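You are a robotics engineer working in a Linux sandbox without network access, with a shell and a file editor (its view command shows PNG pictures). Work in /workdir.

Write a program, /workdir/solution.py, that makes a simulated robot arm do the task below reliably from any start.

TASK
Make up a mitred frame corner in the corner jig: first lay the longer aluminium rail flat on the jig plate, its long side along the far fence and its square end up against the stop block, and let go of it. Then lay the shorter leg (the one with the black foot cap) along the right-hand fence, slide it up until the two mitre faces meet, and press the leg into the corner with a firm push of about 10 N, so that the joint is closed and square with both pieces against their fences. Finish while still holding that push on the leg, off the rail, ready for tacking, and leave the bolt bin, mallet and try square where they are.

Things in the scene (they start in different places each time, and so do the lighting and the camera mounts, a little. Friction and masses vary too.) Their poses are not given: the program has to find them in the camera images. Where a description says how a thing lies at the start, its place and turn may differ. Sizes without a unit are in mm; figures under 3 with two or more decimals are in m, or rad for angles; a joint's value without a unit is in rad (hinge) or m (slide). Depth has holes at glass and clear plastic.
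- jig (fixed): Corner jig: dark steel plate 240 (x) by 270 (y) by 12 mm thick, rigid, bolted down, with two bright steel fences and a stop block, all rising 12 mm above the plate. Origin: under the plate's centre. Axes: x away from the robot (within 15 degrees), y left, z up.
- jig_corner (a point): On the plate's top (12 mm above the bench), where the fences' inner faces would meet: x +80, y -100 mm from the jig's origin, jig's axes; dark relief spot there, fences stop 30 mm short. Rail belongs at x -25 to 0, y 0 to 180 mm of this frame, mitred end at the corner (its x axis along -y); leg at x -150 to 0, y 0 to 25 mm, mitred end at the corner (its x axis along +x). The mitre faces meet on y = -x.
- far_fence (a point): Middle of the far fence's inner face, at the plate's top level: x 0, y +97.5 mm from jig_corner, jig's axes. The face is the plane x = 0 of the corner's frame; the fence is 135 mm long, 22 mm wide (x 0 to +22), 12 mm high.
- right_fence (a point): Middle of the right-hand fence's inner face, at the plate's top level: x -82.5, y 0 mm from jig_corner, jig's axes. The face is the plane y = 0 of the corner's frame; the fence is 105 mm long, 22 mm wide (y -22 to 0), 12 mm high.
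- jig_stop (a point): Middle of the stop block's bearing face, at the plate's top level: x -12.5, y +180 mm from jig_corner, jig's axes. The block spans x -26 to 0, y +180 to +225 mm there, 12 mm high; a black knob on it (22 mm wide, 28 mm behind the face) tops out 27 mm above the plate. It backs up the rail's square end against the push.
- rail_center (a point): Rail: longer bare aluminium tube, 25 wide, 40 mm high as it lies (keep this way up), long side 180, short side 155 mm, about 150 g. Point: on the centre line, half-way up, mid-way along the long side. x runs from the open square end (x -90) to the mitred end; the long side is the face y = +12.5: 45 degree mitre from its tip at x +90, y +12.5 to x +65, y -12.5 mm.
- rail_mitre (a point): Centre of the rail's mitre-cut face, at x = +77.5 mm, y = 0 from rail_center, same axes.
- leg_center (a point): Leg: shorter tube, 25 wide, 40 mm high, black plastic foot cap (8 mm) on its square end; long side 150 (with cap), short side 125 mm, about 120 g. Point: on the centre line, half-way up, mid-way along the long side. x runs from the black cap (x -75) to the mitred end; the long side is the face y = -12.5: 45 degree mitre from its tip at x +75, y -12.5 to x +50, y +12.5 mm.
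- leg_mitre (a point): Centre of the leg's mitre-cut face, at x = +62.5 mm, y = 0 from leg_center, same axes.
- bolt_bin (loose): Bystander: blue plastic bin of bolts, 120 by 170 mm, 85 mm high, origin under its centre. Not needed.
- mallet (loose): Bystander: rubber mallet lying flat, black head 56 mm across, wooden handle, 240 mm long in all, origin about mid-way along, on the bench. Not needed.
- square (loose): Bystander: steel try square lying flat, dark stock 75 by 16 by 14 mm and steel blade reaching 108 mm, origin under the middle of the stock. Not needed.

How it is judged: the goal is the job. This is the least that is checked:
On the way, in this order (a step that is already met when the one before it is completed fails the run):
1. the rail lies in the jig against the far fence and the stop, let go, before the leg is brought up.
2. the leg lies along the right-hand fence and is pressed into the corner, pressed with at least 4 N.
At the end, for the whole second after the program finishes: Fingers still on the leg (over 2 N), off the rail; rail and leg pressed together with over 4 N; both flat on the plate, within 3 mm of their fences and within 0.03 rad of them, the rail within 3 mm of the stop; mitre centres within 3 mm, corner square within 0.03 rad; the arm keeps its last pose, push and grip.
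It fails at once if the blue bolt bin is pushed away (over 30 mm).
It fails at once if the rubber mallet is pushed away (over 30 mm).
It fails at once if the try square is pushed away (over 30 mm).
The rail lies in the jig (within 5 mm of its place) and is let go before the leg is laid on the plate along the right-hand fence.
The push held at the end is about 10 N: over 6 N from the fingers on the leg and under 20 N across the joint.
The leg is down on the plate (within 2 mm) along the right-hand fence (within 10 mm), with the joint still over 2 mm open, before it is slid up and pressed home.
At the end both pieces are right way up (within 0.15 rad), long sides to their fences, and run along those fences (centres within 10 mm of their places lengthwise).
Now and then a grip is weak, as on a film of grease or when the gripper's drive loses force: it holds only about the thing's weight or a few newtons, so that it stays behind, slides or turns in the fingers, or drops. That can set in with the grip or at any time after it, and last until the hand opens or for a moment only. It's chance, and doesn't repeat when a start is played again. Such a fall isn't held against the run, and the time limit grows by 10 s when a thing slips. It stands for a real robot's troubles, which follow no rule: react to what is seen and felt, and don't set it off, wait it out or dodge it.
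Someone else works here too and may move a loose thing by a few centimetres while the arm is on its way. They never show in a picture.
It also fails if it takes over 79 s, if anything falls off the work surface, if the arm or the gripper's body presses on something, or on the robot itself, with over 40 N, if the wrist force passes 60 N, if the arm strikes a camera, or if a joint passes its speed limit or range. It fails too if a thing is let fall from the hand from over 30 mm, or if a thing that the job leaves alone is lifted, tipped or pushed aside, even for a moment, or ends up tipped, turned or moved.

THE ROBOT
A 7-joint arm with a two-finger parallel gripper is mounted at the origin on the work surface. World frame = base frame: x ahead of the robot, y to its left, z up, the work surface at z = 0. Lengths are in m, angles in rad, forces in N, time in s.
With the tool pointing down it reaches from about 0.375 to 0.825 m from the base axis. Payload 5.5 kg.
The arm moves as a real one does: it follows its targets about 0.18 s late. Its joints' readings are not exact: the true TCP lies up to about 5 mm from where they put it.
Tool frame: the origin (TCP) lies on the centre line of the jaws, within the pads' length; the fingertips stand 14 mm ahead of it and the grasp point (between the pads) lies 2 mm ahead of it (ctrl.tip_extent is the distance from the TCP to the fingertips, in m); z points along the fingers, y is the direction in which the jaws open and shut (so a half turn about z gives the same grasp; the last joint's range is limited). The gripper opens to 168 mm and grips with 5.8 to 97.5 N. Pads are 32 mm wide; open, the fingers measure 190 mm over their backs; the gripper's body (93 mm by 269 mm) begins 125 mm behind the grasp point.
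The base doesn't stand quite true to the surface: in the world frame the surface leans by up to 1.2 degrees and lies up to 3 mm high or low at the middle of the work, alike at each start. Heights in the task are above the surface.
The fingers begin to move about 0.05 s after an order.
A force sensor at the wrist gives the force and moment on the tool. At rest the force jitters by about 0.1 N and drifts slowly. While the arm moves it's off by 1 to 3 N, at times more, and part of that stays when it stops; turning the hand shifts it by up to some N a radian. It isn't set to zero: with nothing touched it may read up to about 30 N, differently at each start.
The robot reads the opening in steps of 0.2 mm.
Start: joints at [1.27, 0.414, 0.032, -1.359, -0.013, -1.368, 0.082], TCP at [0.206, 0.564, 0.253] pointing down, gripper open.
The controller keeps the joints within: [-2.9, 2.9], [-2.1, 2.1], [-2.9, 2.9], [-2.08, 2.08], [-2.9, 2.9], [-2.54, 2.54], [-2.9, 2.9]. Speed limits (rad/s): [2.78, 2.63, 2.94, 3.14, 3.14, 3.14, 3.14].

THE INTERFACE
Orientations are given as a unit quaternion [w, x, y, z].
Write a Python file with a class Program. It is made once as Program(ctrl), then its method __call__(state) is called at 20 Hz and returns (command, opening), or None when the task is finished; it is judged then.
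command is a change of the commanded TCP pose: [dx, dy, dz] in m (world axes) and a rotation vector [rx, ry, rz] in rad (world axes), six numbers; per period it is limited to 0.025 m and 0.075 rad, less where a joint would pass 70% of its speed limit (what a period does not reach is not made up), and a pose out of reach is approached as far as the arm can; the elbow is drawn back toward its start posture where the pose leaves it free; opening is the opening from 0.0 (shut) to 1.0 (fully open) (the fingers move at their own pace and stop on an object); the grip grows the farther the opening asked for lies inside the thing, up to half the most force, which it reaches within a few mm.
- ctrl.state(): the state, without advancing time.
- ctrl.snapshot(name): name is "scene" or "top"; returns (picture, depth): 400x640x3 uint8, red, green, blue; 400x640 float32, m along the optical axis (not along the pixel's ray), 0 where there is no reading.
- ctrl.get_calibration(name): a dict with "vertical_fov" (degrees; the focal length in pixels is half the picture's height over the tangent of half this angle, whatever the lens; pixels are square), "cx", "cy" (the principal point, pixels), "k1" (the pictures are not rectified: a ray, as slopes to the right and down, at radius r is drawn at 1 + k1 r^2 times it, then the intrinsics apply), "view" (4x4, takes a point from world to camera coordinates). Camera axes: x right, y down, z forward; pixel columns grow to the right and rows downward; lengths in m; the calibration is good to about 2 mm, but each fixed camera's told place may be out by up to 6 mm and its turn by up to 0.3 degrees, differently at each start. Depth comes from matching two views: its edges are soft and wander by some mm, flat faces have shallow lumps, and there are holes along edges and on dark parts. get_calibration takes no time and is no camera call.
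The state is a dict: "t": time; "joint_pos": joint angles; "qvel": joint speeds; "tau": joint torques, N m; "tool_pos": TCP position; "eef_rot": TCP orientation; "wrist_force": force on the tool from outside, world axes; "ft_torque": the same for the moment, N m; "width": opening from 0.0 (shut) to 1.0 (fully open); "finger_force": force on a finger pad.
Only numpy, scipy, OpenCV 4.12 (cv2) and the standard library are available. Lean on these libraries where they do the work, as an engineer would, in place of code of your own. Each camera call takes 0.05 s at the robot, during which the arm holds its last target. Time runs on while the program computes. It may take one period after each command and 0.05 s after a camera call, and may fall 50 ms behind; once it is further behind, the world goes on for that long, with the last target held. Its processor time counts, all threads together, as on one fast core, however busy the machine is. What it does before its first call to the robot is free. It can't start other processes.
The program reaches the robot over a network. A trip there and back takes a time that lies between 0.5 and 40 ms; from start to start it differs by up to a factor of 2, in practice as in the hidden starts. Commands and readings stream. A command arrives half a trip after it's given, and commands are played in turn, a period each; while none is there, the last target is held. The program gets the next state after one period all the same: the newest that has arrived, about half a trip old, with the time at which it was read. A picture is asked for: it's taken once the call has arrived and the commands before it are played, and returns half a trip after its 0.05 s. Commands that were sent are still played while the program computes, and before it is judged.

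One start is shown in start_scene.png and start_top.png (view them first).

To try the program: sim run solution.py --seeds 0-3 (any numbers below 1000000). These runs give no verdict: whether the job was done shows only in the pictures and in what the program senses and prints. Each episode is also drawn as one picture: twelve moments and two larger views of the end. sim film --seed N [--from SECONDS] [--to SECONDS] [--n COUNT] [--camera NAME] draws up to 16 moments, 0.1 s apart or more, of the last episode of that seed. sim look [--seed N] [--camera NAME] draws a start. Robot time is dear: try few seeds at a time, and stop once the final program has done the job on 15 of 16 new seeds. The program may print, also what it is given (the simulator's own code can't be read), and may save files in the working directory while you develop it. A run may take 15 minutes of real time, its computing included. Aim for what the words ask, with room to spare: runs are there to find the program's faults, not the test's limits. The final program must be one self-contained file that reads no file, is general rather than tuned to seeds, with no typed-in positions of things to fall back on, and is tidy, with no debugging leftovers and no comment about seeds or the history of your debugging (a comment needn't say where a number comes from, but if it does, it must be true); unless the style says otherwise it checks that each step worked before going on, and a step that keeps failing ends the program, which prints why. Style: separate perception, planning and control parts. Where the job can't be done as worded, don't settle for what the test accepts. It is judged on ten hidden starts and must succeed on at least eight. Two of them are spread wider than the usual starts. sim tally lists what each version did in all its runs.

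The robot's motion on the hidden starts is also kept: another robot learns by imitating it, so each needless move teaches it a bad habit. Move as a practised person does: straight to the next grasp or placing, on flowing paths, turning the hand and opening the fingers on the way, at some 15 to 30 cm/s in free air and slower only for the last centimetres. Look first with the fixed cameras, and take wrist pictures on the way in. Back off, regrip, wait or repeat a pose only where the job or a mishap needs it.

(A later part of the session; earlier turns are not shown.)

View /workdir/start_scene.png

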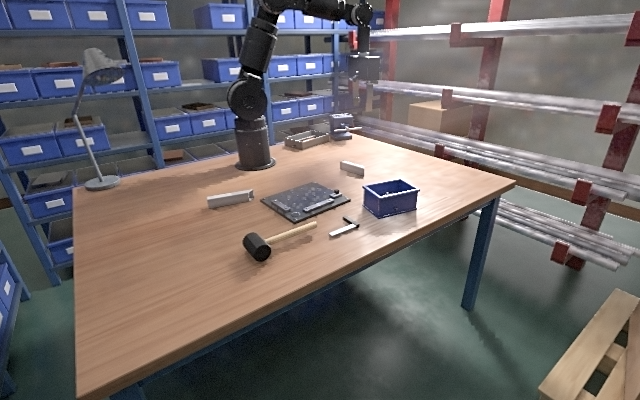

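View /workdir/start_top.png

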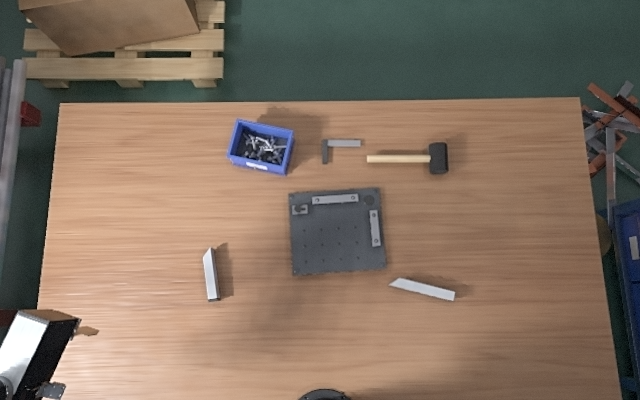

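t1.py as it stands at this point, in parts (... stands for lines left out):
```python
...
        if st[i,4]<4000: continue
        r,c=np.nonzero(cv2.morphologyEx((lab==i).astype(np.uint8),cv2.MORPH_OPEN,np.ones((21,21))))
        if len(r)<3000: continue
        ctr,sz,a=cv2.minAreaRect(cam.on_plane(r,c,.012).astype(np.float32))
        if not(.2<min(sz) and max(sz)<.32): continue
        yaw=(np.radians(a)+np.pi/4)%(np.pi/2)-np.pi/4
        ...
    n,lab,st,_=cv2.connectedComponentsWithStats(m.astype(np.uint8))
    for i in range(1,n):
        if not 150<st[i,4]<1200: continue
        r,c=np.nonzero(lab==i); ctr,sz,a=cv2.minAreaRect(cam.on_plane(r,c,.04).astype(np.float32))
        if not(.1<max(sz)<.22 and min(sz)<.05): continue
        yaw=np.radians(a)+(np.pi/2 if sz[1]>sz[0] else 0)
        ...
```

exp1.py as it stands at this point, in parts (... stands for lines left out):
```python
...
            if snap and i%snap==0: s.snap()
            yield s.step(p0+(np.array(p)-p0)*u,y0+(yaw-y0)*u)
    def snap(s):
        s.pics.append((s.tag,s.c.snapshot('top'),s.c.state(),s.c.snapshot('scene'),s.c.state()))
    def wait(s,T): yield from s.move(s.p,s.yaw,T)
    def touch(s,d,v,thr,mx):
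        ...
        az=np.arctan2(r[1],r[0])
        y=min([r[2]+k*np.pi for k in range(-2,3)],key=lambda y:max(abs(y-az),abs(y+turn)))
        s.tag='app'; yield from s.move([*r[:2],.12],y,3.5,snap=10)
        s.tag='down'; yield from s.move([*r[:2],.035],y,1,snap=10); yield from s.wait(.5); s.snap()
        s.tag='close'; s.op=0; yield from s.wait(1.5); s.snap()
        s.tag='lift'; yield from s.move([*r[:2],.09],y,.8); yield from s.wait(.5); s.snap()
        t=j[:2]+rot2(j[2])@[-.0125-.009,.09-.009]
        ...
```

```bash
cd /workdir; python3 - <<'E'
import re
for f in ('t1.py','exp1.py'):
    s=open(f).read()
    s=s.replace("ctr,sz,a=cv2.minAreaRect(cam.on_plane(r,c,.04).astype(np.float32))","ctr,sz,a=cv2.minAreaRect(1e3*cam.on_plane(r,c,.04).astype(np.float32)); ctr=np.array(ctr)/1e3; sz=np.array(sz)/1e3")
    s=s.replace("ctr,sz,a=cv2.minAreaRect(cam.on_plane(r,c,.012).astype(np.float32))","ctr,sz,a=cv2.minAreaRect(1e3*cam.on_plane(r,c,.012).astype(np.float32)); ctr=np.array(ctr)/1e3; sz=np.array(sz)/1e3")
    s=s.replace("s.pics.append((s.tag,s.c.snapshot('top'),s.c.state(),s.c.snapshot('scene'),s.c.state()))","h=lambda a:(a[0],a[1].astype(np.float16))\n        s.pics.append((s.tag,h(s.c.snapshot('top')),s.c.state(),h(s.c.snapshot('scene')),s.c.state()))")
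    s=s.replace("snap=10)\n        s.tag='down'","snap=18)\n        s.tag='down'")
    open(f,'w').write(s)
E
python3 t1.py | cut -c1-42 | paste - - - -; sim run exp1.py --seeds 0
cat > pl.py <<'E'
import pickle,sys,numpy as np
from scipy.spatial.transform import Rotation
e=pickle.load(open(sys.argv[1],'rb')); T=e['T']; f0=e['log'][0][1]['wrist_force']; m0=e['log'][0][1]['ft_torque']
np.set_printoptions(precision=1,suppress=True,linewidth=200,floatmode='fixed')
for i,(tag,st,p,yaw,op) in enumerate(e['log']):
    if tag in('app','carry','twist','away','down') and i%4: continue
    m=T[:3,:3].T@(st['tool_pos']-T[:3,3]); M=Rotation.from_quat(st['eef_rot'],scalar_first=True).as_matrix()
    print('%.2f'%st['t'],tag,p*1e3,(m-p)*1e3,'F',st['wrist_force']-f0,'M',(st['ft_torque']-m0)*100,'%.1f %.1f'%(st['width']*168,st['finger_force']),'%.2f %.2f'%(yaw,np.arctan2(M[1,0],M[0,0])), np.round(st['joint_pos']*57.3) if tag=='twist' else '')
E
python3 pl.py data/exp000.pkl > /tmp/o.txt; head -c 29000 /tmp/o.txt
```

```bash
cd /workdir; tail -c +29000 /tmp/o.txt
```

```text
data/cap000.pkl 0.042	   jig [0.6969 0.0121 0.2252] 0.99 [0.1 0.	   rail [ 0.4801 -0.437   0.5858] 1.0 [np.	   leg [ 0.3427  0.3413 -0.0733] 1.0 [np.f
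data/cap001.pkl 0.041	   jig [ 0.6058 -0.188  -0.244 ] 1.0 [1.  	   rail [ 0.4526 -0.386   1.4461] 0.96 [np	   leg [0.5246 0.317  0.0691] 1.0 [np.floa
data/cap002.pkl 0.038	   jig [ 0.6575 -0.0789  0.0422] 0.99 [ 3.	   rail [0.3689 0.3514 2.012 ] 0.73 [np.fl	   leg [ 0.3683  0.3529 -1.123 ] 0.99 [np.
data/cap003.pkl 0.036	   jig [ 0.6116 -0.05   -0.2033] 0.99 [ 0.	   rail [ 0.5551 -0.2662  1.9381] 0.95 [np	   leg [ 0.5257  0.3238 -0.2723] 1.0 [np.f
data/cap004.pkl 0.037	   jig [ 0.6552 -0.0489 -0.2131] 0.99 [ 0.	   rail [0.4337 0.4251 0.1162] 0.72 [np.fl	   leg [0.4265 0.4243 0.1167] 1.0 [np.floa
data/cap005.pkl 0.038	   jig [ 0.5536 -0.1135 -0.1119] 1.0 [ 0.4	   rail [ 0.484   0.2031 -0.6314] 1.0 [np.	   leg [ 0.4138 -0.372  -1.4636] 1.0 [np.f
data/cap006.pkl 0.037	   jig [ 0.5787 -0.0881  0.137 ] 0.99 [0.8	   rail [ 0.4914  0.4216 -1.447 ] 1.0 [np.	   leg [0.5729 0.0101 1.7235] 0.87 [np.flo
data/cap007.pkl 0.038	   jig [ 0.6894 -0.0298 -0.1336] 1.0 [ 0.1	   rail [ 0.3767 -0.2567 -1.8794] 0.96 [np	   leg [0.3989 0.4416 0.0457] 1.0 [np.floa
data/cap008.pkl 0.038	   jig [ 0.5981 -0.1165 -0.0598] 1.0 [ 0.4	   rail [0.4709 0.3198 2.2963] 0.99 [np.fl	   leg [ 0.6119 -0.0203 -1.6171] 0.85 [np.
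data/cap009.pkl 0.036	   jig [ 0.5907 -0.0311  0.1418] 0.96 [0.9	   rail [ 0.419   0.2824 -2.6291] 1.0 [np.	   leg [0.4153 0.2803 0.5107] 0.82 [np.flo
data/cap010.pkl 0.043	   jig [ 0.6889 -0.1577 -0.1787] 1.0 [-0.6	   rail [ 0.4058 -0.2086  1.031 ] 0.97 [np	   leg [ 0.493   0.2937 -1.6241] 1.0 [np.f
data/cap011.pkl 0.045	   jig [ 0.6056 -0.1874 -0.2337] 0.96 [ 0.	   rail [ 0.424  0.309 -3.022] 1.0 [np.flo	   leg [ 0.6024 -0.3398 -2.1489] 0.99 [np.
seed 0: ran (30.2 s, 0.1 s of it while the program computed)
  peaks (forces smoothed over 0.04 s; joint_speed as a share of its limit): {'wrist_N': 23.55, 'joint_speed': 0.42}
seed 0 drawn, picture: /workdir/pics/film_14_0.png
1 run
0.00 app [203.7 559.5 255.5] [-0.2  0.6  0.1] F [0.0 0.0 0.0] M [0.0 0.0 0.0] 168.1 0.0 1.22 1.22 
0.45 app [207.1 546.3 253.6] [-2.8 13.9  4.5] F [ 0.2 -0.1  0.9] M [-0.5 -2.7  0.8] 149.5 0.0 1.18 1.22 
0.65 app [214.8 517.2 249.4] [-10.6  34.7   5.2] F [-1.1  1.5 -0.1] M [ 9.9  7.0 -0.5] 106.2 0.0 1.09 1.19 
0.85 app [226.1 474.3 243.3] [-13.5  48.4   6.3] F [ 0.3 -0.2  0.2] M [ 6.8 -3.4  1.8] 84.5 0.0 0.96 1.11 
1.05 app [240.4 419.8 235.4] [-17.4  63.6   9.4] F [-0.1  0.7  0.1] M [7.3 0.6 1.1] 84.0 0.0 0.79 0.99 
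1.41 app [257.3 355.8 226.3] [-16.3  63.6  10.9] F [-0.1  3.6  0.9] M [31.5  8.1  1.9] 84.0 0.0 0.59 0.78 
1.61 app [276.1 284.3 216.0] [-23.0  86.7  11.2] F [0.4 1.4 0.2] M [1.7 5.3 3.8] 84.0 0.0 0.37 0.63 
1.81 app [296.3 207.5 205.0] [-25.2  94.9  13.7] F [-0.1  0.7 -0.6] M [-0.5 11.7  4.4] 84.0 0.0 0.13 0.42 
2.01 app [317.4 127.6 193.6] [-25.8 100.0  14.7] F [ 1.2 -0.8  0.2] M [-5.1 11.5  7.8] 84.0 0.0 -0.11 0.19 
2.37 app [338.7  46.5 182.0] [-12.1  49.9   9.3] F [ 1.3 -5.9 -0.7] M [-58.4   7.6   8.7] 84.0 0.0 -0.36 -0.21 
2.57 app [359.8 -33.4 170.5] [-24.9 100.1  14.1] F [0.1 2.0 0.5] M [28.6 27.2 13.4] 84.0 0.0 -0.61 -0.31 
2.77 app [ 380.0 -110.2  159.5] [-25.6 100.0  13.7] F [ 1.7 -0.2 -1.0] M [-7.2 22.6 14.9] 84.0 0.0 -0.85 -0.55 
2.97 app [ 398.8 -181.6  149.3] [-23.7  93.7  12.7] F [ 1.1 -1.3  0.6] M [-4.2 23.3 17.0] 84.0 0.0 -1.07 -0.79 
3.17 app [ 415.7 -245.7  140.1] [-21.4  81.0  12.1] F [-0.3 -2.5 -0.6] M [-4.7 29.7 19.9] 84.0 0.0 -1.26 -1.02 
3.52 app [ 430.0 -300.2  132.3] [-16.1  52.0   6.7] F [-1.0  0.3 -0.8] M [28.7 47.2 23.6] 84.0 0.0 -1.43 -1.27 
3.73 app [ 441.3 -343.1  126.1] [-11.8  56.1  10.1] F [-0.3 -2.1  0.4] M [ 7.8 26.8 22.7] 84.0 0.0 -1.56 -1.39 
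3.92 app [ 449.0 -372.2  122.0] [-9.7 38.7  6.1] F [-0.5 -2.6 -0.5] M [ 1.7 32.5 20.9] 84.0 0.0 -1.65 -1.53 
4.12 app [ 452.5 -385.4  120.1] [-3.8 20.7  2.9] F [ 0.2 -3.5 -0.4] M [ 2.6 27.7 22.1] 84.0 0.0 -1.69 -1.63 
4.33 down [ 452.6 -386.0  114.8] [-0.3  4.4  5.8] F [-0.4 -2.8 -0.3] M [ 2.6 27.6 21.0] 84.0 0.0 -1.70 -1.68 
4.53 down [ 452.6 -386.0   96.1] [ 0.7  2.0 20.0] F [ 0.2 -1.7  0.9] M [10.7 25.2 22.2] 84.0 0.0 -1.70 -1.69 
4.88 down [ 452.6 -386.0   71.1] [ 0.6  1.3 17.6] F [-0.2 -2.0 -1.0] M [13.8 31.3 23.2] 84.0 0.0 -1.70 -1.70 
5.08 down [ 452.6 -386.0   48.3] [ 0.9 -1.2 28.9] F [-0.1 -2.5  0.6] M [ 7.7 28.8 21.8] 84.0 0.0 -1.70 -1.70 
5.28 down [ 452.6 -386.0   35.6] [ 0.0  1.0 17.3] F [ 0.1 -2.2 -0.8] M [12.7 28.9 22.0] 84.0 0.0 -1.70 -1.69 
5.64 down [ 452.6 -386.0   35.0] [-0.2 -0.1  1.1] F [-0.3 -2.2  0.1] M [ 9.1 28.5 22.3] 84.0 0.0 -1.70 -1.70 
5.84 down [ 452.6 -386.0   35.0] [-0.8  0.9 -1.7] F [ 0.0 -2.0 -0.5] M [14.3 27.9 21.9] 84.0 0.0 -1.70 -1.69 
6.04 close [ 452.6 -386.0   35.0] [-0.0  0.3  0.0] F [-0.1 -2.1  0.2] M [10.7 29.6 21.7] 84.0 0.0 -1.70 -1.70 
6.25 close [ 452.6 -386.0   35.0] [0.3 0.4 0.6] F [-0.2 -1.9 -0.2] M [13.0 29.2 21.6] 84.0 0.0 -1.70 -1.70 
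6.30 close [ 452.6 -386.0   35.0] [0.3 0.3 0.7] F [-0.3 -2.0 -0.2] M [11.8 28.8 24.0] 82.3 0.0 -1.70 -1.70 
6.35 close [ 452.6 -386.0   35.0] [0.1 0.0 0.6] F [-0.2 -2.0  0.1] M [11.0 29.9 22.1] 75.1 0.0 -1.70 -1.70 
6.40 close [ 452.6 -386.0   35.0] [-0.1 -0.1  0.5] F [-0.3 -2.3 -0.3] M [ 9.7 31.6 22.5] 65.4 0.0 -1.70 -1.70 
6.45 close [ 452.6 -386.0   35.0] [-0.2 -0.0  0.4] F [-0.4 -2.1 -0.2] M [ 9.4 31.6 21.9] 54.8 0.0 -1.70 -1.70 
6.50 close [ 452.6 -386.0   35.0] [-0.1  0.2  0.3] F [-0.3 -2.0 -0.2] M [10.6 29.4 21.7] 44.2 0.0 -1.70 -1.70 
6.55 close [ 452.6 -386.0   35.0] [0.1 0.4 0.3] F [-0.3 -2.1 -0.2] M [11.6 29.2 21.9] 33.1 0.0 -1.70 -1.70 
6.60 close [ 452.6 -386.0   35.0] [0.2 0.5 0.3] F [ 0.5 -2.2 -0.7] M [11.6 19.7 21.2] 24.9 48.7 -1.70 -1.70 
6.65 close [ 452.6 -386.0   35.0] [0.3 0.5 0.4] F [ 0.1 -2.2 -1.4] M [12.6 24.6 22.3] 24.9 48.7 -1.70 -1.70 
6.70 close [ 452.6 -386.0   35.0] [0.2 0.4 0.5] F [-0.2 -2.0 -1.4] M [13.6 28.7 23.2] 24.9 48.7 -1.70 -1.70 
6.75 close [ 452.6 -386.0   35.0] [0.1 0.3 0.5] F [-0.1 -1.9 -1.2] M [13.3 28.8 22.0] 24.9 48.7 -1.70 -1.70 
6.80 close [ 452.6 -386.0   35.0] [0.1 0.3 0.5] F [-0.4 -2.0 -1.3] M [13.7 30.3 22.1] 24.9 48.7 -1.70 -1.70 
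6.85 close [ 452.6 -386.0   35.0] [0.1 0.2 0.5] F [-0.1 -2.1 -1.4] M [13.6 29.5 22.9] 24.9 48.7 -1.70 -1.70 
6.90 close [ 452.6 -386.0   35.0] [0.1 0.2 0.5] F [-0.5 -2.2 -1.3] M [12.6 29.0 22.2] 24.9 48.7 -1.70 -1.70 
6.95 close [ 452.6 -386.0   35.0] [0.1 0.2 0.5] F [-0.4 -1.9 -1.4] M [14.0 30.0 22.3] 24.9 48.7 -1.70 -1.70 
7.00 close [ 452.6 -386.0   35.0] [0.1 0.3 0.5] F [-0.4 -1.7 -1.6] M [13.3 28.6 22.4] 24.9 48.7 -1.70 -1.70 
7.05 close [ 452.6 -386.0   35.0] [0.1 0.2 0.5] F [-0.3 -2.1 -1.5] M [14.8 29.3 22.6] 24.9 48.7 -1.70 -1.70 
7.10 close [ 452.6 -386.0   35.0] [0.1 0.3 0.5] F [-0.3 -1.8 -1.6] M [14.0 28.3 21.8] 24.9 48.7 -1.70 -1.70 
7.15 close [ 452.6 -386.0   35.0] [0.1 0.3 0.5] F [-0.4 -2.0 -1.7] M [14.7 28.6 23.0] 24.9 48.7 -1.70 -1.70 
7.20 close [ 452.6 -386.0   35.0] [0.1 0.2 0.5] F [-0.3 -1.8 -1.7] M [13.6 28.6 22.2] 24.9 48.7 -1.70 -1.70 
7.25 close [ 452.6 -386.0   35.0] [0.1 0.2 0.5] F [-0.4 -2.0 -1.7] M [13.9 29.8 22.7] 24.9 48.7 -1.70 -1.70 
7.30 close [ 452.6 -386.0   35.0] [0.1 0.2 0.5] F [-0.3 -1.9 -1.6] M [14.1 28.5 23.1] 24.9 48.7 -1.70 -1.70 
7.35 close [ 452.6 -386.0   35.0] [0.1 0.3 0.5] F [-0.2 -1.7 -1.4] M [12.8 29.1 22.9] 24.9 48.7 -1.70 -1.70 
7.40 close [ 452.6 -386.0   35.0] [0.1 0.2 0.5] F [-0.3 -2.0 -1.5] M [13.8 29.7 23.2] 24.9 48.7 -1.70 -1.70 
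7.45 close [ 452.6 -386.0   35.0] [0.1 0.2 0.5] F [-0.2 -2.1 -1.5] M [13.4 29.9 22.3] 24.9 48.7 -1.70 -1.70 
7.50 close [ 452.6 -386.0   35.0] [0.1 0.3 0.5] F [-0.3 -2.2 -1.6] M [14.3 28.6 21.9] 24.9 48.7 -1.70 -1.70 
7.55 close [ 452.6 -386.0   35.0] [0.1 0.2 0.5] F [-0.4 -1.9 -1.4] M [13.9 29.3 21.5] 24.9 48.7 -1.70 -1.70 
7.60 close [ 452.6 -386.0   35.0] [0.1 0.2 0.5] F [-0.3 -2.0 -1.5] M [13.5 28.5 22.7] 24.9 48.7 -1.70 -1.70 
7.65 close [ 452.6 -386.0   35.0] [0.1 0.2 0.5] F [-0.3 -2.1 -1.5] M [14.1 29.1 21.9] 24.9 48.7 -1.70 -1.70 
7.70 lift [ 452.6 -386.0   35.6] [ 0.1  0.2 -0.1] F [-0.3 -2.0 -1.5] M [14.2 28.6 22.2] 24.9 48.7 -1.70 -1.70 
7.91 lift [ 452.6 -386.0   37.4] [ 0.2  0.3 -1.8] F [-0.2 -1.9 -1.6] M [14.0 27.7 22.0] 24.9 48.7 -1.70 -1.70 
7.96 lift [ 452.6 -386.0   40.1] [ 0.2  0.3 -4.5] F [-0.2 -2.0 -1.5] M [15.1 27.1 21.6] 24.9 48.7 -1.70 -1.70 
8.01 lift [ 452.6 -386.0   43.6] [ 0.1  0.1 -7.9] F [-0.4 -2.0 -1.6] M [13.6 30.1 21.4] 24.9 48.7 -1.70 -1.70 
8.06 lift [ 452.6 -386.0   47.8] [  0.2  -0.2 -11.7] F [-0.3 -1.8 -2.2] M [15.3 32.0 22.7] 24.9 48.7 -1.70 -1.70 
8.11 lift [ 452.6 -386.0   52.4] [  0.7  -0.6 -15.5] F [-0.3 -1.9 -2.1] M [16.2 31.9 22.9] 24.9 48.7 -1.70 -1.70 
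8.16 lift [ 452.6 -386.0   57.4] [  1.0  -0.7 -18.9] F [ 0.5 -2.9 -2.3] M [ 4.8 16.8 22.5] 24.9 48.7 -1.70 -1.70 
8.21 lift [ 452.6 -386.0   62.5] [  0.1   0.2 -21.7] F [-0.6 -1.9 -1.8] M [11.5 26.3 21.8] 24.9 48.7 -1.70 -1.70 
8.26 lift [ 452.6 -386.0   67.6] [ -1.1   1.1 -23.8] F [-0.2 -1.9 -2.4] M [19.1 33.5 21.9] 24.9 48.7 -1.70 -1.70 
8.31 lift [ 452.6 -386.0   72.6] [ -1.7   1.5 -24.6] F [-1.0 -1.9 -2.2] M [19.0 36.2 21.9] 24.9 48.7 -1.70 -1.70 
8.36 lift [ 452.6 -386.0   77.2] [ -1.4   1.3 -24.3] F [-0.6 -2.8 -1.9] M [14.0 30.6 22.6] 24.9 48.7 -1.70 -1.70 
8.41 lift [ 452.6 -386.0   81.4] [ -0.7   0.8 -23.0] F [-0.3 -2.3 -1.4] M [13.0 28.5 21.9] 24.9 48.7 -1.70 -1.70 
8.46 lift [ 452.6 -386.0   84.9] [ -0.1   0.3 -21.0] F [-0.2 -2.1 -1.2] M [11.2 27.2 23.2] 24.9 48.7 -1.70 -1.70 
8.51 lift [ 452.6 -386.0   87.6] [  0.3   0.1 -18.4] F [-0.2 -1.4 -1.3] M [12.6 27.4 22.8] 24.9 48.7 -1.70 -1.70 
8.56 lift [ 452.6 -386.0   89.4] [  0.5  -0.0 -15.2] F [-0.1 -2.3 -1.0] M [12.8 27.4 22.2] 24.9 48.7 -1.70 -1.70 
8.61 lift [ 452.6 -386.0   90.0] [  0.6  -0.1 -11.4] F [-0.3 -2.6 -1.5] M [13.8 28.3 22.2] 24.9 48.7 -1.70 -1.70 
8.66 lift [ 452.6 -386.0   90.0] [ 0.6 -0.1 -7.5] F [-0.3 -2.7 -1.4] M [13.8 29.7 23.0] 24.9 48.7 -1.70 -1.70 
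8.71 lift [ 452.6 -386.0   90.0] [ 0.7 -0.1 -4.4] F [-0.1 -2.5 -0.5] M [12.8 29.4 22.7] 24.9 48.7 -1.70 -1.70 
8.76 lift [ 452.6 -386.0   90.0] [ 0.7 -0.1 -2.0] F [ 0.4 -1.9 -0.8] M [13.6 29.0 22.5] 24.9 48.7 -1.70 -1.70 
8.81 lift [ 452.6 -386.0   90.0] [ 0.7 -0.1 -0.6] F [-0.1 -2.2 -0.9] M [13.4 27.7 22.0] 24.9 48.7 -1.70 -1.70 
8.86 lift [ 452.6 -386.0   90.0] [0.5 0.0 0.0] F [-0.4 -2.0 -1.5] M [13.7 31.2 23.4] 24.9 48.7 -1.70 -1.70 
8.91 lift [ 452.6 -386.0   90.0] [0.5 0.0 0.3] F [-0.4 -2.1 -1.4] M [14.0 29.7 23.1] 24.9 48.7 -1.70 -1.70 
8.96 lift [ 452.6 -386.0   90.0] [ 0.5 -0.0  0.3] F [-0.2 -2.1 -1.5] M [13.5 30.8 23.2] 24.9 48.7 -1.70 -1.70 
9.01 lift [ 452.6 -386.0   90.0] [ 0.7 -0.1  0.4] F [-0.4 -2.1 -1.6] M [13.4 29.0 22.0] 24.9 48.7 -1.70 -1.70 
9.06 lift [ 452.6 -386.0   90.0] [ 0.9 -0.3  0.5] F [-0.6 -2.1 -1.7] M [13.3 30.1 21.2] 24.9 48.7 -1.70 -1.70 
9.11 lift [ 452.6 -386.0   90.0] [ 1.2 -0.5  0.8] F [-0.5 -2.3 -1.7] M [12.4 29.6 23.3] 24.9 48.7 -1.70 -1.70 
9.16 carry [ 452.8 -385.7   90.0] [ 1.3 -1.1  1.1] F [-0.1 -2.0 -1.5] M [12.5 30.1 22.5] 24.9 48.7 -1.69 -1.70 
9.52 carry [ 456.9 -378.1   89.6] [-4.2 -7.5  1.1] F [-0.4 -2.6 -1.7] M [ 7.8 31.4 22.3] 24.9 48.7 -1.61 -1.69 
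9.72 carry [ 465.6 -361.9   88.7] [-11.3 -16.7   1.3] F [-1.2 -2.3 -1.7] M [10.8 36.6 21.5] 24.9 48.7 -1.44 -1.63 
10.07 carry [ 478.1 -338.8   87.5] [-10.0 -14.0   1.5] F [ 0.6 -0.1 -1.6] M [23.5 21.6 22.2] 24.9 48.7 -1.19 -1.36 
10.28 carry [ 493.4 -310.4   86.0] [-21.3 -35.2   2.2] F [-1.3 -4.0 -1.4] M [-15.1  39.4  18.8] 24.9 48.7 -0.88 -1.23 
10.47 carry [ 510.5 -278.6   84.3] [-23.4 -39.8   2.4] F [ 0.9 -1.9 -1.1] M [-1.1 28.6 18.1] 24.9 48.7 -0.54 -0.96 
10.83 carry [ 528.6 -245.1   82.5] [-12.8 -21.1   1.8] F [ 1.7  0.5 -1.9] M [21.6  9.7 15.1] 24.9 48.7 -0.18 -0.49 
11.03 carry [ 546.6 -211.6   80.7] [-24.4 -42.8   2.7] F [-0.0 -3.6 -1.3] M [-27.4  32.8  12.4] 24.9 48.7 0.18 -0.34 
11.23 carry [ 563.8 -179.8   79.0] [-23.1 -41.7   2.9] F [ 0.5  0.1 -1.5] M [-6.4 16.3 10.0] 24.9 48.7 0.52 -0.06 
11.59 carry [ 579.1 -151.5   77.5] [ -7.7 -18.4   4.0] F [ 1.8  1.9 -1.2] M [15.8 -5.6  5.5] 24.9 48.7 0.82 0.41 
11.79 carry [ 591.5 -128.3   76.3] [-16.3 -31.8   3.9] F [-0.5 -1.9 -1.6] M [-23.8  16.8   3.2] 24.9 48.7 1.07 0.56 
11.99 carry [ 600.3 -112.1   75.4] [-12.3 -23.7   3.3] F [ 0.8  0.4 -1.6] M [0.1 1.0 3.3] 24.9 48.7 1.24 0.79 
12.35 carry [ 604.4 -104.5   75.0] [-2.9 -5.7  2.1] F [ 0.5  0.7 -1.6] M [ 3.9 -1.5  1.5] 24.9 48.7 1.32 1.06 
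12.55 carry [ 604.5 -104.2   75.0] [ 0.1 -1.0  1.7] F [ 0.3  1.2 -1.1] M [ 8.2 -3.7  0.1] 24.9 48.7 1.33 1.10 
12.75 carry [ 604.5 -104.2   75.0] [0.3 0.0 0.7] F [-0.2 -0.1 -1.3] M [-4.4 -1.0  0.7] 24.9 48.7 1.33 1.11 
12.95 lower [ 604.5 -104.2   74.7] [-0.0  0.2  0.9] F [ 0.0  0.0 -1.6] M [-2.1 -2.1 -0.3] 24.9 48.7 1.33 1.11 
13.16 lower [ 604.5 -104.2   73.8] [-0.2  0.1  1.8] F [ 0.1 -0.2 -1.4] M [-4.3 -2.2  0.8] 24.9 48.7 1.33 1.11 
13.21 lower [ 604.5 -104.2   72.4] [-0.3  0.2  3.1] F [ 0.2 -0.2 -1.4] M [-4.6 -1.8  0.3] 24.9 48.7 1.33 1.11 
13.26 lower [ 604.5 -104.2   70.8] [-0.3  0.5  4.6] F [ 0.2  0.0 -1.4] M [-3.6 -4.1 -0.8] 24.9 48.7 1.33 1.11 
13.31 lower [ 604.5 -104.2   69.0] [-0.5  0.6  6.2] F [ 0.3  0.1 -1.4] M [-1.7 -5.1  0.3] 24.9 48.7 1.33 1.11 
13.36 lower [ 604.5 -104.2   67.2] [-0.9  0.4  7.6] F [ 0.3  0.2 -1.1] M [-1.2 -5.1  1.5] 24.9 48.7 1.33 1.11 
13.41 lower [ 604.5 -104.2   65.6] [-1.4  0.1  8.3] F [-0.5 -0.0 -1.1] M [-3.7  5.4  0.7] 24.9 48.7 1.33 1.11 
13.46 lower [ 604.5 -104.2   64.2] [-1.2 -0.2  8.3] F [-0.2  0.1 -1.0] M [-3.3 -4.1  0.3] 24.9 48.7 1.33 1.11 
13.51 lower [ 604.5 -104.2   63.3] [-1.0 -0.3  7.6] F [-0.0  0.2 -1.3] M [-4.7 -2.3  1.1] 24.9 48.7 1.33 1.11 
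13.56 lower [ 604.5 -104.2   63.0] [-0.9 -0.2  6.1] F [-0.1 -0.1 -1.5] M [-4.4 -2.5  1.5] 24.9 48.7 1.33 1.11 
13.61 lower [ 604.5 -104.2   62.5] [-0.8  0.0  4.9] F [ 0.1  0.1 -1.7] M [-2.9 -3.5  0.1] 24.9 48.7 1.33 1.11 
13.66 lower [ 604.5 -104.2   62.0] [-0.8  0.3  3.8] F [ 0.1 -0.2 -1.8] M [-3.2 -2.5  0.1] 24.9 48.7 1.33 1.11 
13.71 lower [ 604.5 -104.2   61.5] [-0.8  0.4  3.0] F [-0.0 -0.0 -1.7] M [-2.8 -2.8  0.5] 24.9 48.7 1.33 1.11 
13.76 lower [ 604.5 -104.2   61.0] [-0.7  0.5  2.7] F [ 0.1  0.1 -1.8] M [-3.4 -2.4  0.2] 24.9 48.7 1.33 1.11 
13.81 lower [ 604.5 -104.2   60.5] [-0.5  0.4  2.6] F [-0.2  0.0 -1.5] M [-3.5 -3.0  0.7] 24.9 48.7 1.33 1.11 
13.86 lower [ 604.5 -104.2   60.0] [-0.2  0.4  2.8] F [-0.1 -0.0 -1.5] M [-3.1 -2.1 -0.4] 24.9 48.7 1.33 1.11 
13.91 lower [ 604.5 -104.2   59.5] [-0.0  0.3  2.9] F [-0.0  0.1 -1.1] M [-2.5 -3.1 -0.0] 24.9 48.7 1.33 1.11 
13.96 lower [ 604.5 -104.2   59.0] [0.1 0.3 3.1] F [-0.5  0.1 -0.9] M [-2.2 -2.0 -0.8] 24.9 48.7 1.33 1.11 
14.01 lower [ 604.5 -104.2   58.5] [0.1 0.2 3.1] F [-0.2  0.2 -1.2] M [-3.1 -2.1 -1.1] 24.9 48.7 1.33 1.11 
14.06 lower [ 604.5 -104.2   58.0] [0.2 0.2 3.1] F [-0.1  0.4 -1.4] M [-1.6 -1.2  1.2] 24.9 48.7 1.33 1.11 
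14.11 lower [ 604.5 -104.2   57.5] [0.2 0.2 3.1] F [-0.1  0.2 -1.2] M [-3.0 -0.9  1.0] 24.9 48.7 1.33 1.11 
14.16 lower [ 604.5 -104.2   57.0] [0.1 0.2 3.0] F [ 0.1  0.2 -1.3] M [-3.0 -1.9 -0.3] 24.9 48.7 1.33 1.11 
< truncated lines 135-144 >
...-0.3  1.9] F [-6.6  0.1 22.2] M [ 82.2 130.9  23.4] 24.9 48.8 1.33 1.11 
14.71 lower [ 604.5 -104.2   56.5] [ 0.3 -0.3  1.9] F [-6.3  0.1 22.2] M [ 83.0 128.7  24.0] 24.9 48.8 1.33 1.11 
14.76 lower [ 604.5 -104.2   56.5] [ 0.2 -0.3  1.9] F [-6.4  0.0 22.1] M [ 82.2 132.8  23.3] 24.9 48.8 1.33 1.11 
14.81 lower [ 604.5 -104.2   56.5] [ 0.2 -0.3  1.9] F [-6.4  0.2 22.3] M [ 84.5 133.9  24.8] 24.9 48.8 1.33 1.11 
14.86 lower [ 604.5 -104.2   56.5] [ 0.3 -0.3  1.9] F [-6.7  0.1 22.4] M [ 83.9 137.8  24.7] 24.9 48.8 1.33 1.11 
14.91 lower [ 604.5 -104.2   56.5] [ 0.2 -0.3  1.9] F [-6.9  0.2 22.5] M [ 84.7 141.7  25.2] 24.9 48.8 1.33 1.11 
14.96 up [ 604.5 -104.2   56.8] [ 0.3 -0.3  1.6] F [-7.0  0.3 22.5] M [ 86.3 144.2  24.5] 24.9 48.8 1.33 1.11 
15.01 up [ 604.5 -104.2   57.5] [ 0.2 -0.3  0.9] F [-7.0  0.1 21.9] M [ 80.6 142.6  24.7] 24.9 48.8 1.33 1.11 
15.06 up [ 604.5 -104.2   58.5] [ 0.2 -0.3 -0.1] F [-6.9  0.4 22.2] M [ 82.3 146.3  24.8] 24.9 48.8 1.33 1.11 
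15.11 up [ 604.5 -104.2   59.5] [ 0.3 -0.3 -1.1] F [-7.4  0.2 21.1] M [ 78.8 163.7  26.4] 24.9 48.8 1.33 1.11 
15.16 up [ 604.5 -104.2   60.2] [ 0.4 -0.3 -1.7] F [-4.9  0.0 16.1] M [57.7 91.3 14.9] 24.9 48.7 1.33 1.11 
15.21 up [ 604.5 -104.2   60.5] [ 0.6 -0.2 -1.8] F [-2.7 -0.7  7.5] M [ 9.5 55.9  7.6] 24.9 48.7 1.33 1.11 
15.26 up [ 604.5 -104.2   60.5] [ 0.9 -0.1 -1.5] F [-0.1 -0.2 -1.5] M [-4.7  0.5  1.6] 24.9 48.7 1.33 1.11 
15.31 up [ 604.5 -104.2   60.5] [ 1.3  0.1 -1.2] F [-0.2 -0.0 -1.7] M [-3.6  0.8  0.1] 24.9 48.7 1.33 1.11 
15.36 up [ 604.5 -104.2   60.5] [ 1.8  0.3 -0.7] F [ 0.1 -0.2 -1.8] M [-3.9 -1.5  0.4] 24.9 48.7 1.33 1.11 
15.41 up [ 604.5 -104.2   60.5] [ 2.2  0.3 -0.2] F [ 0.1 -0.2 -1.4] M [-1.8 -0.8  0.3] 24.9 48.7 1.33 1.11 
15.46 up [ 604.5 -104.2   60.5] [2.2 0.3 0.2] F [ 0.4  0.2 -1.1] M [-3.8 -3.8 -1.0] 24.9 48.7 1.33 1.11 
15.51 up [ 604.5 -104.2   60.5] [1.8 0.3 0.4] F [-0.1 -0.1 -1.4] M [-3.0  0.3  0.9] 24.9 48.7 1.33 1.11 
15.56 up [ 604.5 -104.2   60.5] [1.4 0.2 0.5] F [-0.1 -0.4 -1.4] M [-3.1  0.3  0.6] 24.9 48.7 1.33 1.11 
15.61 up [ 604.5 -104.2   60.5] [1.1 0.2 0.5] F [-0.0 -0.2 -1.5] M [-3.5 -1.8  1.5] 24.9 48.7 1.33 1.11 
15.66 up [ 604.5 -104.2   60.5] [0.8 0.2 0.5] F [ 0.4 -0.1 -2.0] M [-4.1 -1.4  1.8] 24.9 48.7 1.33 1.11 
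15.71 up [ 604.5 -104.2   60.5] [0.7 0.2 0.4] F [ 0.4  0.2 -1.4] M [-2.1 -0.5  0.2] 24.9 48.7 1.33 1.11 
15.76 fence [ 605.0 -104.3   60.5] [0.0 0.4 0.4] F [ 0.5  0.1 -1.5] M [-1.7 -1.8  0.3] 24.9 48.7 1.33 1.11 
15.81 fence [ 605.5 -104.5   60.5] [-0.5  0.5  0.4] F [ 0.2 -0.1 -1.6] M [-2.9 -0.8 -1.2] 24.9 48.7 1.33 1.11 
15.86 fence [ 606.0 -104.6   60.5] [-1.1  0.6  0.4] F [ 0.1  0.1 -1.6] M [-2.4 -1.9 -0.9] 24.9 48.7 1.33 1.11 
15.91 fence [ 606.5 -104.7   60.5] [-1.5  0.7  0.5] F [-0.1  0.4 -1.7] M [-3.1  1.1 -0.2] 24.9 48.7 1.33 1.11 
15.96 fence [ 607.0 -104.8   60.5] [-1.9  0.8  0.5] F [-0.0  0.2 -1.6] M [-2.9 -0.1  1.1] 24.9 48.7 1.33 1.11 
16.01 fence [ 607.4 -104.9   60.5] [-2.0  0.8  0.6] F [-0.0  0.3 -1.4] M [-2.3 -0.4 -0.6] 24.9 48.7 1.33 1.11 
16.06 fence [ 607.9 -105.1   60.5] [-2.0  0.8  0.6] F [ 0.3  0.0 -1.6] M [-1.4 -0.4 -0.7] 24.9 48.7 1.33 1.11 
16.11 fence [ 608.4 -105.2   60.5] [-2.0  0.8  0.6] F [ 0.0  0.1 -1.6] M [-2.2 -1.6 -0.0] 24.9 48.7 1.33 1.11 
16.16 fence [ 608.9 -105.3   60.5] [-2.0  0.8  0.5] F [ 0.1  0.2 -1.7] M [-3.3 -2.3 -0.7] 24.9 48.7 1.33 1.11 
16.21 fence [ 609.4 -105.4   60.5] [-2.1  0.8  0.5] F [-0.1 -0.1 -1.7] M [-3.2 -1.1  0.2] 24.9 48.7 1.33 1.11 
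16.26 fence [ 609.9 -105.5   60.5] [-2.1  0.8  0.5] F [ 0.1  0.1 -1.5] M [-2.8 -0.3  1.2] 24.9 48.7 1.33 1.11 
16.31 fence [ 610.4 -105.7   60.5] [-2.2  0.8  0.4] F [-0.1 -0.3 -1.4] M [-2.2 -1.6 -0.2] 24.9 48.7 1.33 1.11 
16.36 fence [ 610.8 -105.8   60.5] [-2.2  0.8  0.4] F [-0.0 -0.0 -1.4] M [-3.0  1.4  1.0] 24.9 48.7 1.33 1.11 
16.41 fence [ 611.3 -105.9   60.5] [-2.2  0.8  0.5] F [-0.2 -0.1 -1.4] M [-3.4 -1.4  0.5] 24.9 48.7 1.33 1.11 
16.46 fence [ 611.8 -106.0   60.5] [-2.2  0.8  0.5] F [ 0.0 -0.1 -1.4] M [-2.8 -1.5  0.0] 24.9 48.7 1.33 1.11 
16.51 fence [ 612.3 -106.1   60.5] [-2.2  0.8  0.5] F [ 0.1  0.2 -1.6] M [-2.5 -2.4  0.1] 24.9 48.7 1.33 1.11 
16.56 fence [ 612.8 -106.3   60.5] [-2.2  0.8  0.5] F [-0.0 -0.0 -1.6] M [-2.5 -2.0 -0.7] 24.9 48.7 1.33 1.11 
16.61 fence [ 613.3 -106.4   60.5] [-2.2  0.8  0.5] F [ 0.2  0.2 -1.7] M [-2.2 -2.6  0.9] 24.9 48.7 1.33 1.11 
16.66 fence [ 613.8 -106.5   60.5] [-2.2  0.8  0.5] F [-0.0  0.1 -1.5] M [-4.1 -0.8  0.1] 24.9 48.7 1.33 1.11 
16.71 fence [ 614.2 -106.6   60.5] [-2.2  0.8  0.5] F [ 0.0  0.3 -1.5] M [-1.8 -1.0  0.7] 24.9 48.7 1.33 1.11 
16.76 fence [ 614.7 -106.7   60.5] [-2.2  0.8  0.5] F [-0.1  0.3 -1.7] M [-2.2 -0.3  0.4] 24.9 48.7 1.33 1.11 
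16.81 fence [ 615.2 -106.9   60.5] [-2.2  0.8  0.5] F [-0.1  0.3 -1.6] M [-2.8 -2.0  0.4] 24.9 48.7 1.33 1.11 
16.86 fence [ 615.7 -107.0   60.5] [-2.2  0.8  0.5] F [ 0.1  0.0 -1.4] M [-2.1 -1.2  0.5] 24.9 48.7 1.33 1.11 
16.91 fence [ 616.2 -107.1   60.5] [-2.2  0.8  0.5] F [ 0.3 -0.1 -1.5] M [-3.0 -2.0  0.1] 24.9 48.7 1.33 1.11 
16.96 fence [ 616.7 -107.2   60.5] [-2.2  0.8  0.5] F [-0.1 -0.2 -1.7] M [-4.3 -1.5  0.7] 24.9 48.7 1.33 1.11 
17.01 fence [ 617.1 -107.4   60.5] [-2.2  0.8  0.5] F [ 0.2 -0.3 -1.4] M [-4.0 -1.9  0.3] 24.9 48.7 1.33 1.11 
17.06 fence [ 617.6 -107.5   60.5] [-2.2  0.8  0.5] F [ 0.1  0.1 -1.2] M [-3.3 -1.3 -1.9] 24.9 48.7 1.33 1.11 
17.11 fence [ 618.1 -107.6   60.5] [-2.2  0.8  0.5] F [-0.0  0.2 -1.0] M [-2.9 -2.3  0.5] 24.9 48.7 1.33 1.11 
17.16 fence [ 618.6 -107.7   60.5] [-2.2  0.8  0.5] F [-0.1  0.1 -1.3] M [-3.3 -0.9 -0.6] 24.9 48.7 1.33 1.11 
17.21 fence [ 619.1 -107.8   60.5] [-2.2  0.8  0.5] F [ 0.1  0.0 -1.7] M [-3.1 -1.9  0.2] 24.9 48.7 1.33 1.11 
17.26 fence [ 619.6 -108.0   60.5] [-2.2  0.8  0.5] F [-0.0 -0.0 -1.5] M [-3.0 -0.4  0.9] 24.9 48.7 1.33 1.11 
17.31 fence [ 620.1 -108.1   60.5] [-2.2  0.8  0.5] F [-0.3 -0.0 -1.7] M [-3.3 -1.6  0.3] 24.9 48.7 1.33 1.11 
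17.36 fence [ 620.5 -108.2   60.5] [-2.2  0.8  0.5] F [-0.2 -0.3 -1.6] M [-3.5 -2.3  1.3] 24.9 48.7 1.33 1.11 
17.41 fence [ 621.0 -108.3   60.5] [-2.2  0.8  0.5] F [ 0.2 -0.1 -1.8] M [-3.8 -1.7  1.2] 24.9 48.7 1.33 1.11 
17.46 fence [ 621.5 -108.4   60.5] [-2.2  0.8  0.5] F [-0.1 -0.1 -1.6] M [-5.2 -1.7  0.1] 24.9 48.7 1.33 1.11 
17.51 fence [ 622.0 -108.6   60.5] [-2.2  0.8  0.5] F [-0.1 -0.5 -1.9] M [-5.0 -1.1  1.1] 24.9 48.7 1.33 1.11 
17.56 fence [ 622.5 -108.7   60.5] [-2.2  0.8  0.5] F [-0.3 -0.2 -1.9] M [-4.4 -2.4  0.5] 24.9 48.7 1.33 1.11 
17.61 fence [ 623.0 -108.8   60.5] [-2.2  0.8  0.5] F [-0.3  0.3 -1.8] M [-3.0 -0.0  1.1] 24.9 48.7 1.33 1.11 
17.66 fence [ 623.5 -108.9   60.5] [-2.2  0.8  0.5] F [-0.3  0.1 -1.7] M [-4.7 -1.9  0.8] 24.9 48.7 1.33 1.11 
17.71 fence [ 623.9 -109.0   60.5] [-2.2  0.8  0.5] F [-0.4 -0.1 -1.7] M [-3.6 -2.3 -0.1] 24.9 48.7 1.33 1.11 
17.76 fence [ 624.4 -109.2   60.5] [-2.2  0.8  0.5] F [-0.3  0.1 -1.6] M [-1.9  0.3 -0.2] 24.9 48.7 1.33 1.11 
17.81 fence [ 624.9 -109.3   60.5] [-2.2  0.8  0.5] F [-0.2  0.2 -1.6] M [-1.5 -1.6  0.1] 24.9 48.7 1.33 1.11 
17.86 fence [ 625.4 -109.4   60.5] [-2.2  0.8  0.5] F [-0.0  0.4 -1.8] M [-3.2 -1.0 -0.3] 24.9 48.7 1.33 1.11 
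17.91 fence [ 625.9 -109.5   60.5] [-2.2  0.8  0.5] F [-0.1  0.3 -1.7] M [-2.4 -1.6  0.4] 24.9 48.7 1.33 1.11 
17.96 fence [ 626.4 -109.6   60.5] [-2.2  0.8  0.5] F [ 0.0  0.2 -1.4] M [-3.3 -1.2  0.4] 24.9 48.7 1.33 1.11 
18.01 fence [ 626.9 -109.8   60.5] [-2.2  0.8  0.5] F [-0.0  0.1 -1.4] M [-2.5 -2.1 -1.0] 24.9 48.7 1.33 1.11 
18.06 fence [ 627.3 -109.9   60.5] [-2.2  0.8  0.5] F [ 0.1  0.1 -1.5] M [-1.8 -0.2 -0.6] 24.9 48.7 1.33 1.11 
18.11 fence [ 627.8 -110.0   60.5] [-2.2  0.8  0.5] F [ 0.1  0.2 -1.5] M [-2.5 -1.2  0.6] 24.9 48.7 1.33 1.11 
18.16 fence [ 628.3 -110.1   60.5] [-2.2  0.8  0.5] F [ 0.1  0.1 -1.5] M [-2.3 -1.4  0.1] 24.9 48.7 1.33 1.11 
18.21 fence [ 628.8 -110.3   60.5] [-2.2  0.8  0.5] F [-0.4  0.0 -1.7] M [-3.0 -1.8  0.1] 24.9 48.7 1.33 1.11 
18.26 fence [ 628.8 -110.3   60.5] [-1.7  0.7  0.5] F [-0.1 -0.1 -1.5] M [-2.7 -0.6  0.1] 24.9 48.7 1.33 1.11 
18.31 fence [ 628.8 -110.3   60.5] [-1.2  0.6  0.5] F [ 0.0 -0.3 -1.3] M [-3.0 -2.5  0.7] 24.9 48.7 1.33 1.11 
18.36 fence [ 628.8 -110.3   60.5] [-0.8  0.5  0.5] F [ 0.0 -0.1 -1.3] M [-4.2 -1.7  0.9] 24.9 48.7 1.33 1.11 
18.41 fence [ 628.8 -110.3   60.5] [-0.3  0.4  0.5] F [ 0.2 -0.2 -1.4] M [-5.5 -4.0  0.2] 24.9 48.7 1.33 1.11 
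18.46 fence [ 628.8 -110.3   60.5] [-0.1  0.3  0.5] F [ 0.1 -0.1 -1.5] M [-4.0 -2.9  0.2] 24.9 48.7 1.33 1.11 
18.51 fence [ 628.8 -110.3   60.5] [0.0 0.3 0.4] F [ 0.0 -0.0 -1.3] M [-3.8 -2.7  0.8] 24.9 48.7 1.33 1.11 
18.56 fence [ 628.8 -110.3   60.5] [0.0 0.2 0.4] F [-0.1 -0.2 -1.3] M [-3.3 -1.7  0.9] 24.9 48.7 1.33 1.11 
18.61 fence [ 628.8 -110.3   60.5] [0.0 0.2 0.4] F [-0.1 -0.3 -1.3] M [-3.9 -0.8 -0.8] 24.9 48.7 1.33 1.11 
18.66 fence [ 628.8 -110.3   60.5] [0.0 0.2 0.5] F [ 0.2 -0.1 -1.7] M [-2.8 -1.2  0.1] 24.9 48.7 1.33 1.11 
18.71 fence [ 628.8 -110.3   60.5] [0.1 0.2 0.5] F [ 0.0  0.1 -1.3] M [-3.4 -1.0 -0.8] 24.9 48.7 1.33 1.11 
18.76 fence [ 628.8 -110.3   60.5] [0.1 0.3 0.6] F [-0.1  0.0 -1.5] M [-3.3 -1.5  0.6] 24.9 48.7 1.33 1.11 
18.81 fence [ 628.8 -110.3   60.5] [0.1 0.3 0.6] F [ 0.1 -0.0 -1.3] M [-3.4 -2.3  0.5] 24.9 48.7 1.33 1.11 
18.86 fence [ 628.8 -110.3   60.5] [0.1 0.3 0.6] F [ 0.0  0.1 -1.3] M [-3.3 -1.7 -0.3] 24.9 48.7 1.33 1.11 
18.91 fence [ 628.8 -110.3   60.5] [0.1 0.3 0.6] F [ 0.1 -0.1 -1.5] M [-2.3 -2.1  0.1] 24.9 48.7 1.33 1.11 
18.96 back [ 628.6 -110.2   60.5] [0.3 0.2 0.6] F [-0.0 -0.1 -1.3] M [-3.0 -1.0  1.1] 24.9 48.7 1.33 1.11 
19.01 back [ 628.0 -110.1   60.5] [0.9 0.1 0.5] F [-0.1 -0.1 -1.7] M [-3.4 -1.6  0.9] 24.9 48.7 1.33 1.11 
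19.06 back [ 627.3 -109.9   60.5] [ 1.6 -0.1  0.5] F [-0.1 -0.2 -1.3] M [-3.9 -1.5  0.6] 24.9 48.7 1.33 1.11 
19.11 back [ 626.6 -109.7   60.5] [ 2.2 -0.3  0.5] F [ 0.1 -0.3 -1.5] M [-4.3 -2.1  0.4] 24.9 48.7 1.33 1.11 
19.16 back [ 626.1 -109.6   60.5] [ 2.7 -0.4  0.5] F [-0.0 -0.1 -1.4] M [-3.1 -2.6 -0.8] 24.9 48.7 1.33 1.11 
19.21 back [ 625.9 -109.5   60.5] [ 2.8 -0.4  0.6] F [-0.0 -0.0 -1.6] M [-3.8 -2.8 -0.2] 24.9 48.7 1.33 1.11 
19.26 back [ 625.9 -109.5   60.5] [ 2.7 -0.3  0.6] F [-0.1  0.1 -1.5] M [-3.2 -1.4  0.8] 24.9 48.7 1.33 1.11 
19.31 back [ 625.9 -109.5   60.5] [ 2.4 -0.2  0.5] F [ 0.3 -0.1 -1.2] M [-3.0 -7.4  0.5] 24.9 48.7 1.33 1.11 
19.36 back [ 625.9 -109.5   60.5] [ 1.5 -0.1  0.1] F [-0.2 -0.3 -2.0] M [-4.8 -6.3  0.3] 24.9 48.7 1.33 1.11 
19.41 back [ 625.9 -109.5   60.5] [ 0.4  0.0 -0.4] F [1.4 1.2 8.1] M [-20.3 -36.4   8.6] 24.9 48.7 1.33 1.11 
19.46 back [ 625.9 -109.5   60.5] [-0.1  0.1 -0.4] F [1.7 0.5 8.2] M [-41.7 -39.9   8.5] 24.9 48.7 1.33 1.11 
19.51 back [ 625.9 -109.5   60.5] [-0.3  0.1 -0.3] F [ 1.1 -0.3  3.7] M [-36.0 -22.4   5.1] 24.9 48.7 1.33 1.11 
19.56 back [ 625.9 -109.5   60.5] [-0.5  0.1 -0.3] F [1.4 0.1 3.9] M [-30.2 -25.5   4.7] 24.9 48.7 1.33 1.11 
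19.61 back [ 625.9 -109.5   60.5] [-0.6  0.2 -0.3] F [0.6 0.3 4.6] M [-33.1  -2.2   1.2] 24.9 48.7 1.33 1.11 
19.66 back [ 625.9 -109.5   60.5] [-0.6  0.2 -0.3] F [0.2 0.3 4.3] M [-36.6   3.9   1.1] 24.9 48.7 1.33 1.11 
19.71 back [ 625.9 -109.5   60.5] [-0.6  0.2 -0.2] F [ 0.1 -0.3  2.7] M [-40.0   5.5   1.3] 24.9 48.7 1.33 1.11 
19.76 stop [ 626.0 -109.0   60.5] [-0.8 -0.3 -0.2] F [ 0.2 -0.4  0.7] M [-31.9   5.2  -0.3] 24.9 48.7 1.33 1.11 
19.81 stop [ 626.1 -108.6   60.5] [-0.9 -0.8 -0.1] F [ 0.3 -0.1 -0.2] M [-18.9   2.4  -0.0] 24.9 48.7 1.33 1.11 
19.86 stop [ 626.2 -108.1   60.5] [-0.9 -1.1 -0.1] F [ 0.1 -0.0 -0.8] M [-7.5  1.0  0.7] 24.9 48.7 1.33 1.11 
19.91 stop [ 626.4 -107.6   60.5] [-0.9 -1.5 -0.0] F [ 0.2 -0.0 -1.4] M [-3.2 -3.0 -0.4] 24.9 48.7 1.33 1.11 
19.96 stop [ 626.5 -107.1   60.5] [-1.0 -1.7  0.0] F [ 0.2  0.0 -1.2] M [-4.2 -2.9 -0.1] 24.9 48.7 1.33 1.11 
20.01 stop [ 626.6 -106.6   60.5] [-1.1 -1.9  0.1] F [-0.0  0.1 -1.6] M [-3.7 -1.0 -1.1] 24.9 48.7 1.33 1.11 
20.06 stop [ 626.7 -106.1   60.5] [-1.1 -1.9  0.1] F [ 0.3  0.0 -1.5] M [-1.6 -0.8 -0.0] 24.9 48.7 1.33 1.11 
20.11 stop [ 626.8 -105.6   60.5] [-1.2 -1.9  0.1] F [ 0.4 -0.1 -1.4] M [-2.9 -2.6 -1.0] 24.9 48.7 1.33 1.11 
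20.16 stop [ 627.0 -105.2   60.5] [-1.3 -1.9  0.1] F [ 0.2  0.0 -1.5] M [-3.0 -2.9  1.6] 24.9 48.7 1.33 1.11 
20.21 stop [ 627.1 -104.7   60.5] [-1.3 -1.9  0.1] F [-0.0  0.2 -1.5] M [-2.2 -0.8  0.6] 24.9 48.7 1.33 1.11 
20.26 stop [ 627.2 -104.2   60.5] [-1.4 -1.9  0.2] F [ 0.2  0.1 -1.5] M [-3.2 -1.9 -0.1] 24.9 48.7 1.33 1.11 
20.31 stop [ 627.3 -103.7   60.5] [-1.5 -1.9  0.2] F [-0.0  0.2 -1.5] M [-2.8 -2.6 -1.6] 24.9 48.7 1.33 1.11 
20.36 stop [ 627.5 -103.2   60.5] [-1.6 -1.9  0.2] F [-0.1  0.0 -1.5] M [-3.9 -1.4  0.6] 24.9 48.7 1.33 1.11 
20.41 stop [ 627.6 -102.7   60.5] [-1.7 -1.9  0.2] F [-0.1  0.2 -1.5] M [-4.4 -3.5  0.4] 24.9 48.7 1.33 1.11 
20.46 stop [ 627.7 -102.2   60.5] [-1.7 -1.9  0.2] F [ 0.2 -0.1 -1.6] M [-3.1 -1.0 -0.1] 24.9 48.7 1.33 1.11 
20.51 stop [ 627.8 -101.8   60.5] [-1.7 -1.9  0.3] F [ 0.0 -0.0 -1.9] M [-2.1 -0.1 -0.4] 24.9 48.7 1.33 1.11 
20.56 stop [ 627.9 -101.3   60.5] [-1.4 -2.0  0.5] F [ 0.2 -0.0 -1.6] M [-4.4 -1.7 -0.7] 24.9 48.7 1.33 1.11 
20.61 stop [ 628.1 -100.8   60.5] [-1.0 -2.0  0.8] F [ 0.3  0.1 -1.6] M [-2.9 -3.0  0.6] 24.9 48.7 1.33 1.11 
20.66 stop [ 628.2 -100.3   60.5] [-0.6 -2.1  1.1] F [ 0.3 -0.0 -1.7] M [-2.2 -2.4 -0.6] 24.9 48.7 1.33 1.11 
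20.71 stop [628.3 -99.8  60.5] [-0.3 -2.1  1.3] F [ 0.2  0.2 -1.9] M [-2.4 -3.4  0.6] 24.9 48.7 1.33 1.11 
20.76 stop [628.4 -99.3  60.5] [-0.1 -2.1  1.5] F [ 0.2  0.0 -1.5] M [-3.3 -0.5 -0.0] 24.9 48.7 1.33 1.11 
20.81 stop [628.5 -98.9  60.5] [ 0.1 -2.1  1.7] F [-0.3  0.0 -1.4] M [-2.9 -0.9  1.0] 24.9 48.7 1.33 1.11 
20.86 stop [628.7 -98.4  60.5] [ 0.2 -2.2  1.8] F [ 0.1 -0.2 -1.3] M [-3.7  0.4  0.8] 24.9 48.7 1.33 1.11 
20.91 stop [628.8 -97.9  60.5] [ 0.3 -2.2  1.9] F [-0.0  0.0 -1.5] M [-3.2 -1.4 -1.1] 24.9 48.7 1.33 1.11 
20.96 stop [628.9 -97.4  60.5] [ 0.4 -2.2  1.9] F [ 0.2 -0.0 -1.4] M [-2.9 -1.8  1.1] 24.9 48.7 1.33 1.11 
21.01 stop [629.0 -96.9  60.5] [ 0.4 -2.2  1.7] F [-0.2  0.1 -1.5] M [-3.0 -1.2  0.3] 24.9 48.7 1.33 1.11 
21.06 stop [629.1 -96.4  60.5] [ 0.3 -2.2  1.4] F [-0.1 -0.2 -1.5] M [-2.6 -0.6 -0.8] 24.9 48.7 1.33 1.11 
21.11 stop [629.3 -95.9  60.5] [ 0.3 -2.1  1.1] F [ 0.2 -0.1 -1.3] M [-2.9  0.0  0.2] 24.9 48.7 1.33 1.11 
21.16 stop [629.4 -95.5  60.5] [ 0.2 -2.1  0.9] F [ 0.1 -0.1 -1.6] M [-2.1 -0.7  0.5] 24.9 48.7 1.33 1.11 
21.21 stop [629.5 -95.0  60.5] [ 0.1 -2.1  0.7] F [-0.1 -0.1 -1.4] M [-1.8 -0.7  1.3] 24.9 48.7 1.33 1.11 
21.26 stop [629.6 -94.5  60.5] [ 0.2 -2.1  0.6] F [ 0.2 -0.1 -1.4] M [-2.2  0.4  0.2] 24.9 48.7 1.33 1.11 
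21.31 stop [629.7 -94.0  60.5] [ 0.2 -2.1  0.6] F [-0.3  0.1 -1.7] M [-1.8 -1.3  1.4] 24.9 48.7 1.33 1.11 
21.36 stop [629.9 -93.5  60.5] [ 0.2 -2.1  0.6] F [-0.0  0.1 -1.2] M [-3.8 -0.8  0.4] 24.9 48.7 1.33 1.11 
21.41 stop [630.0 -93.0  60.5] [ 0.3 -2.1  0.6] F [-0.1  0.5 -1.1] M [-2.8 -1.5  0.1] 24.9 48.7 1.33 1.11 
21.46 stop [63
```

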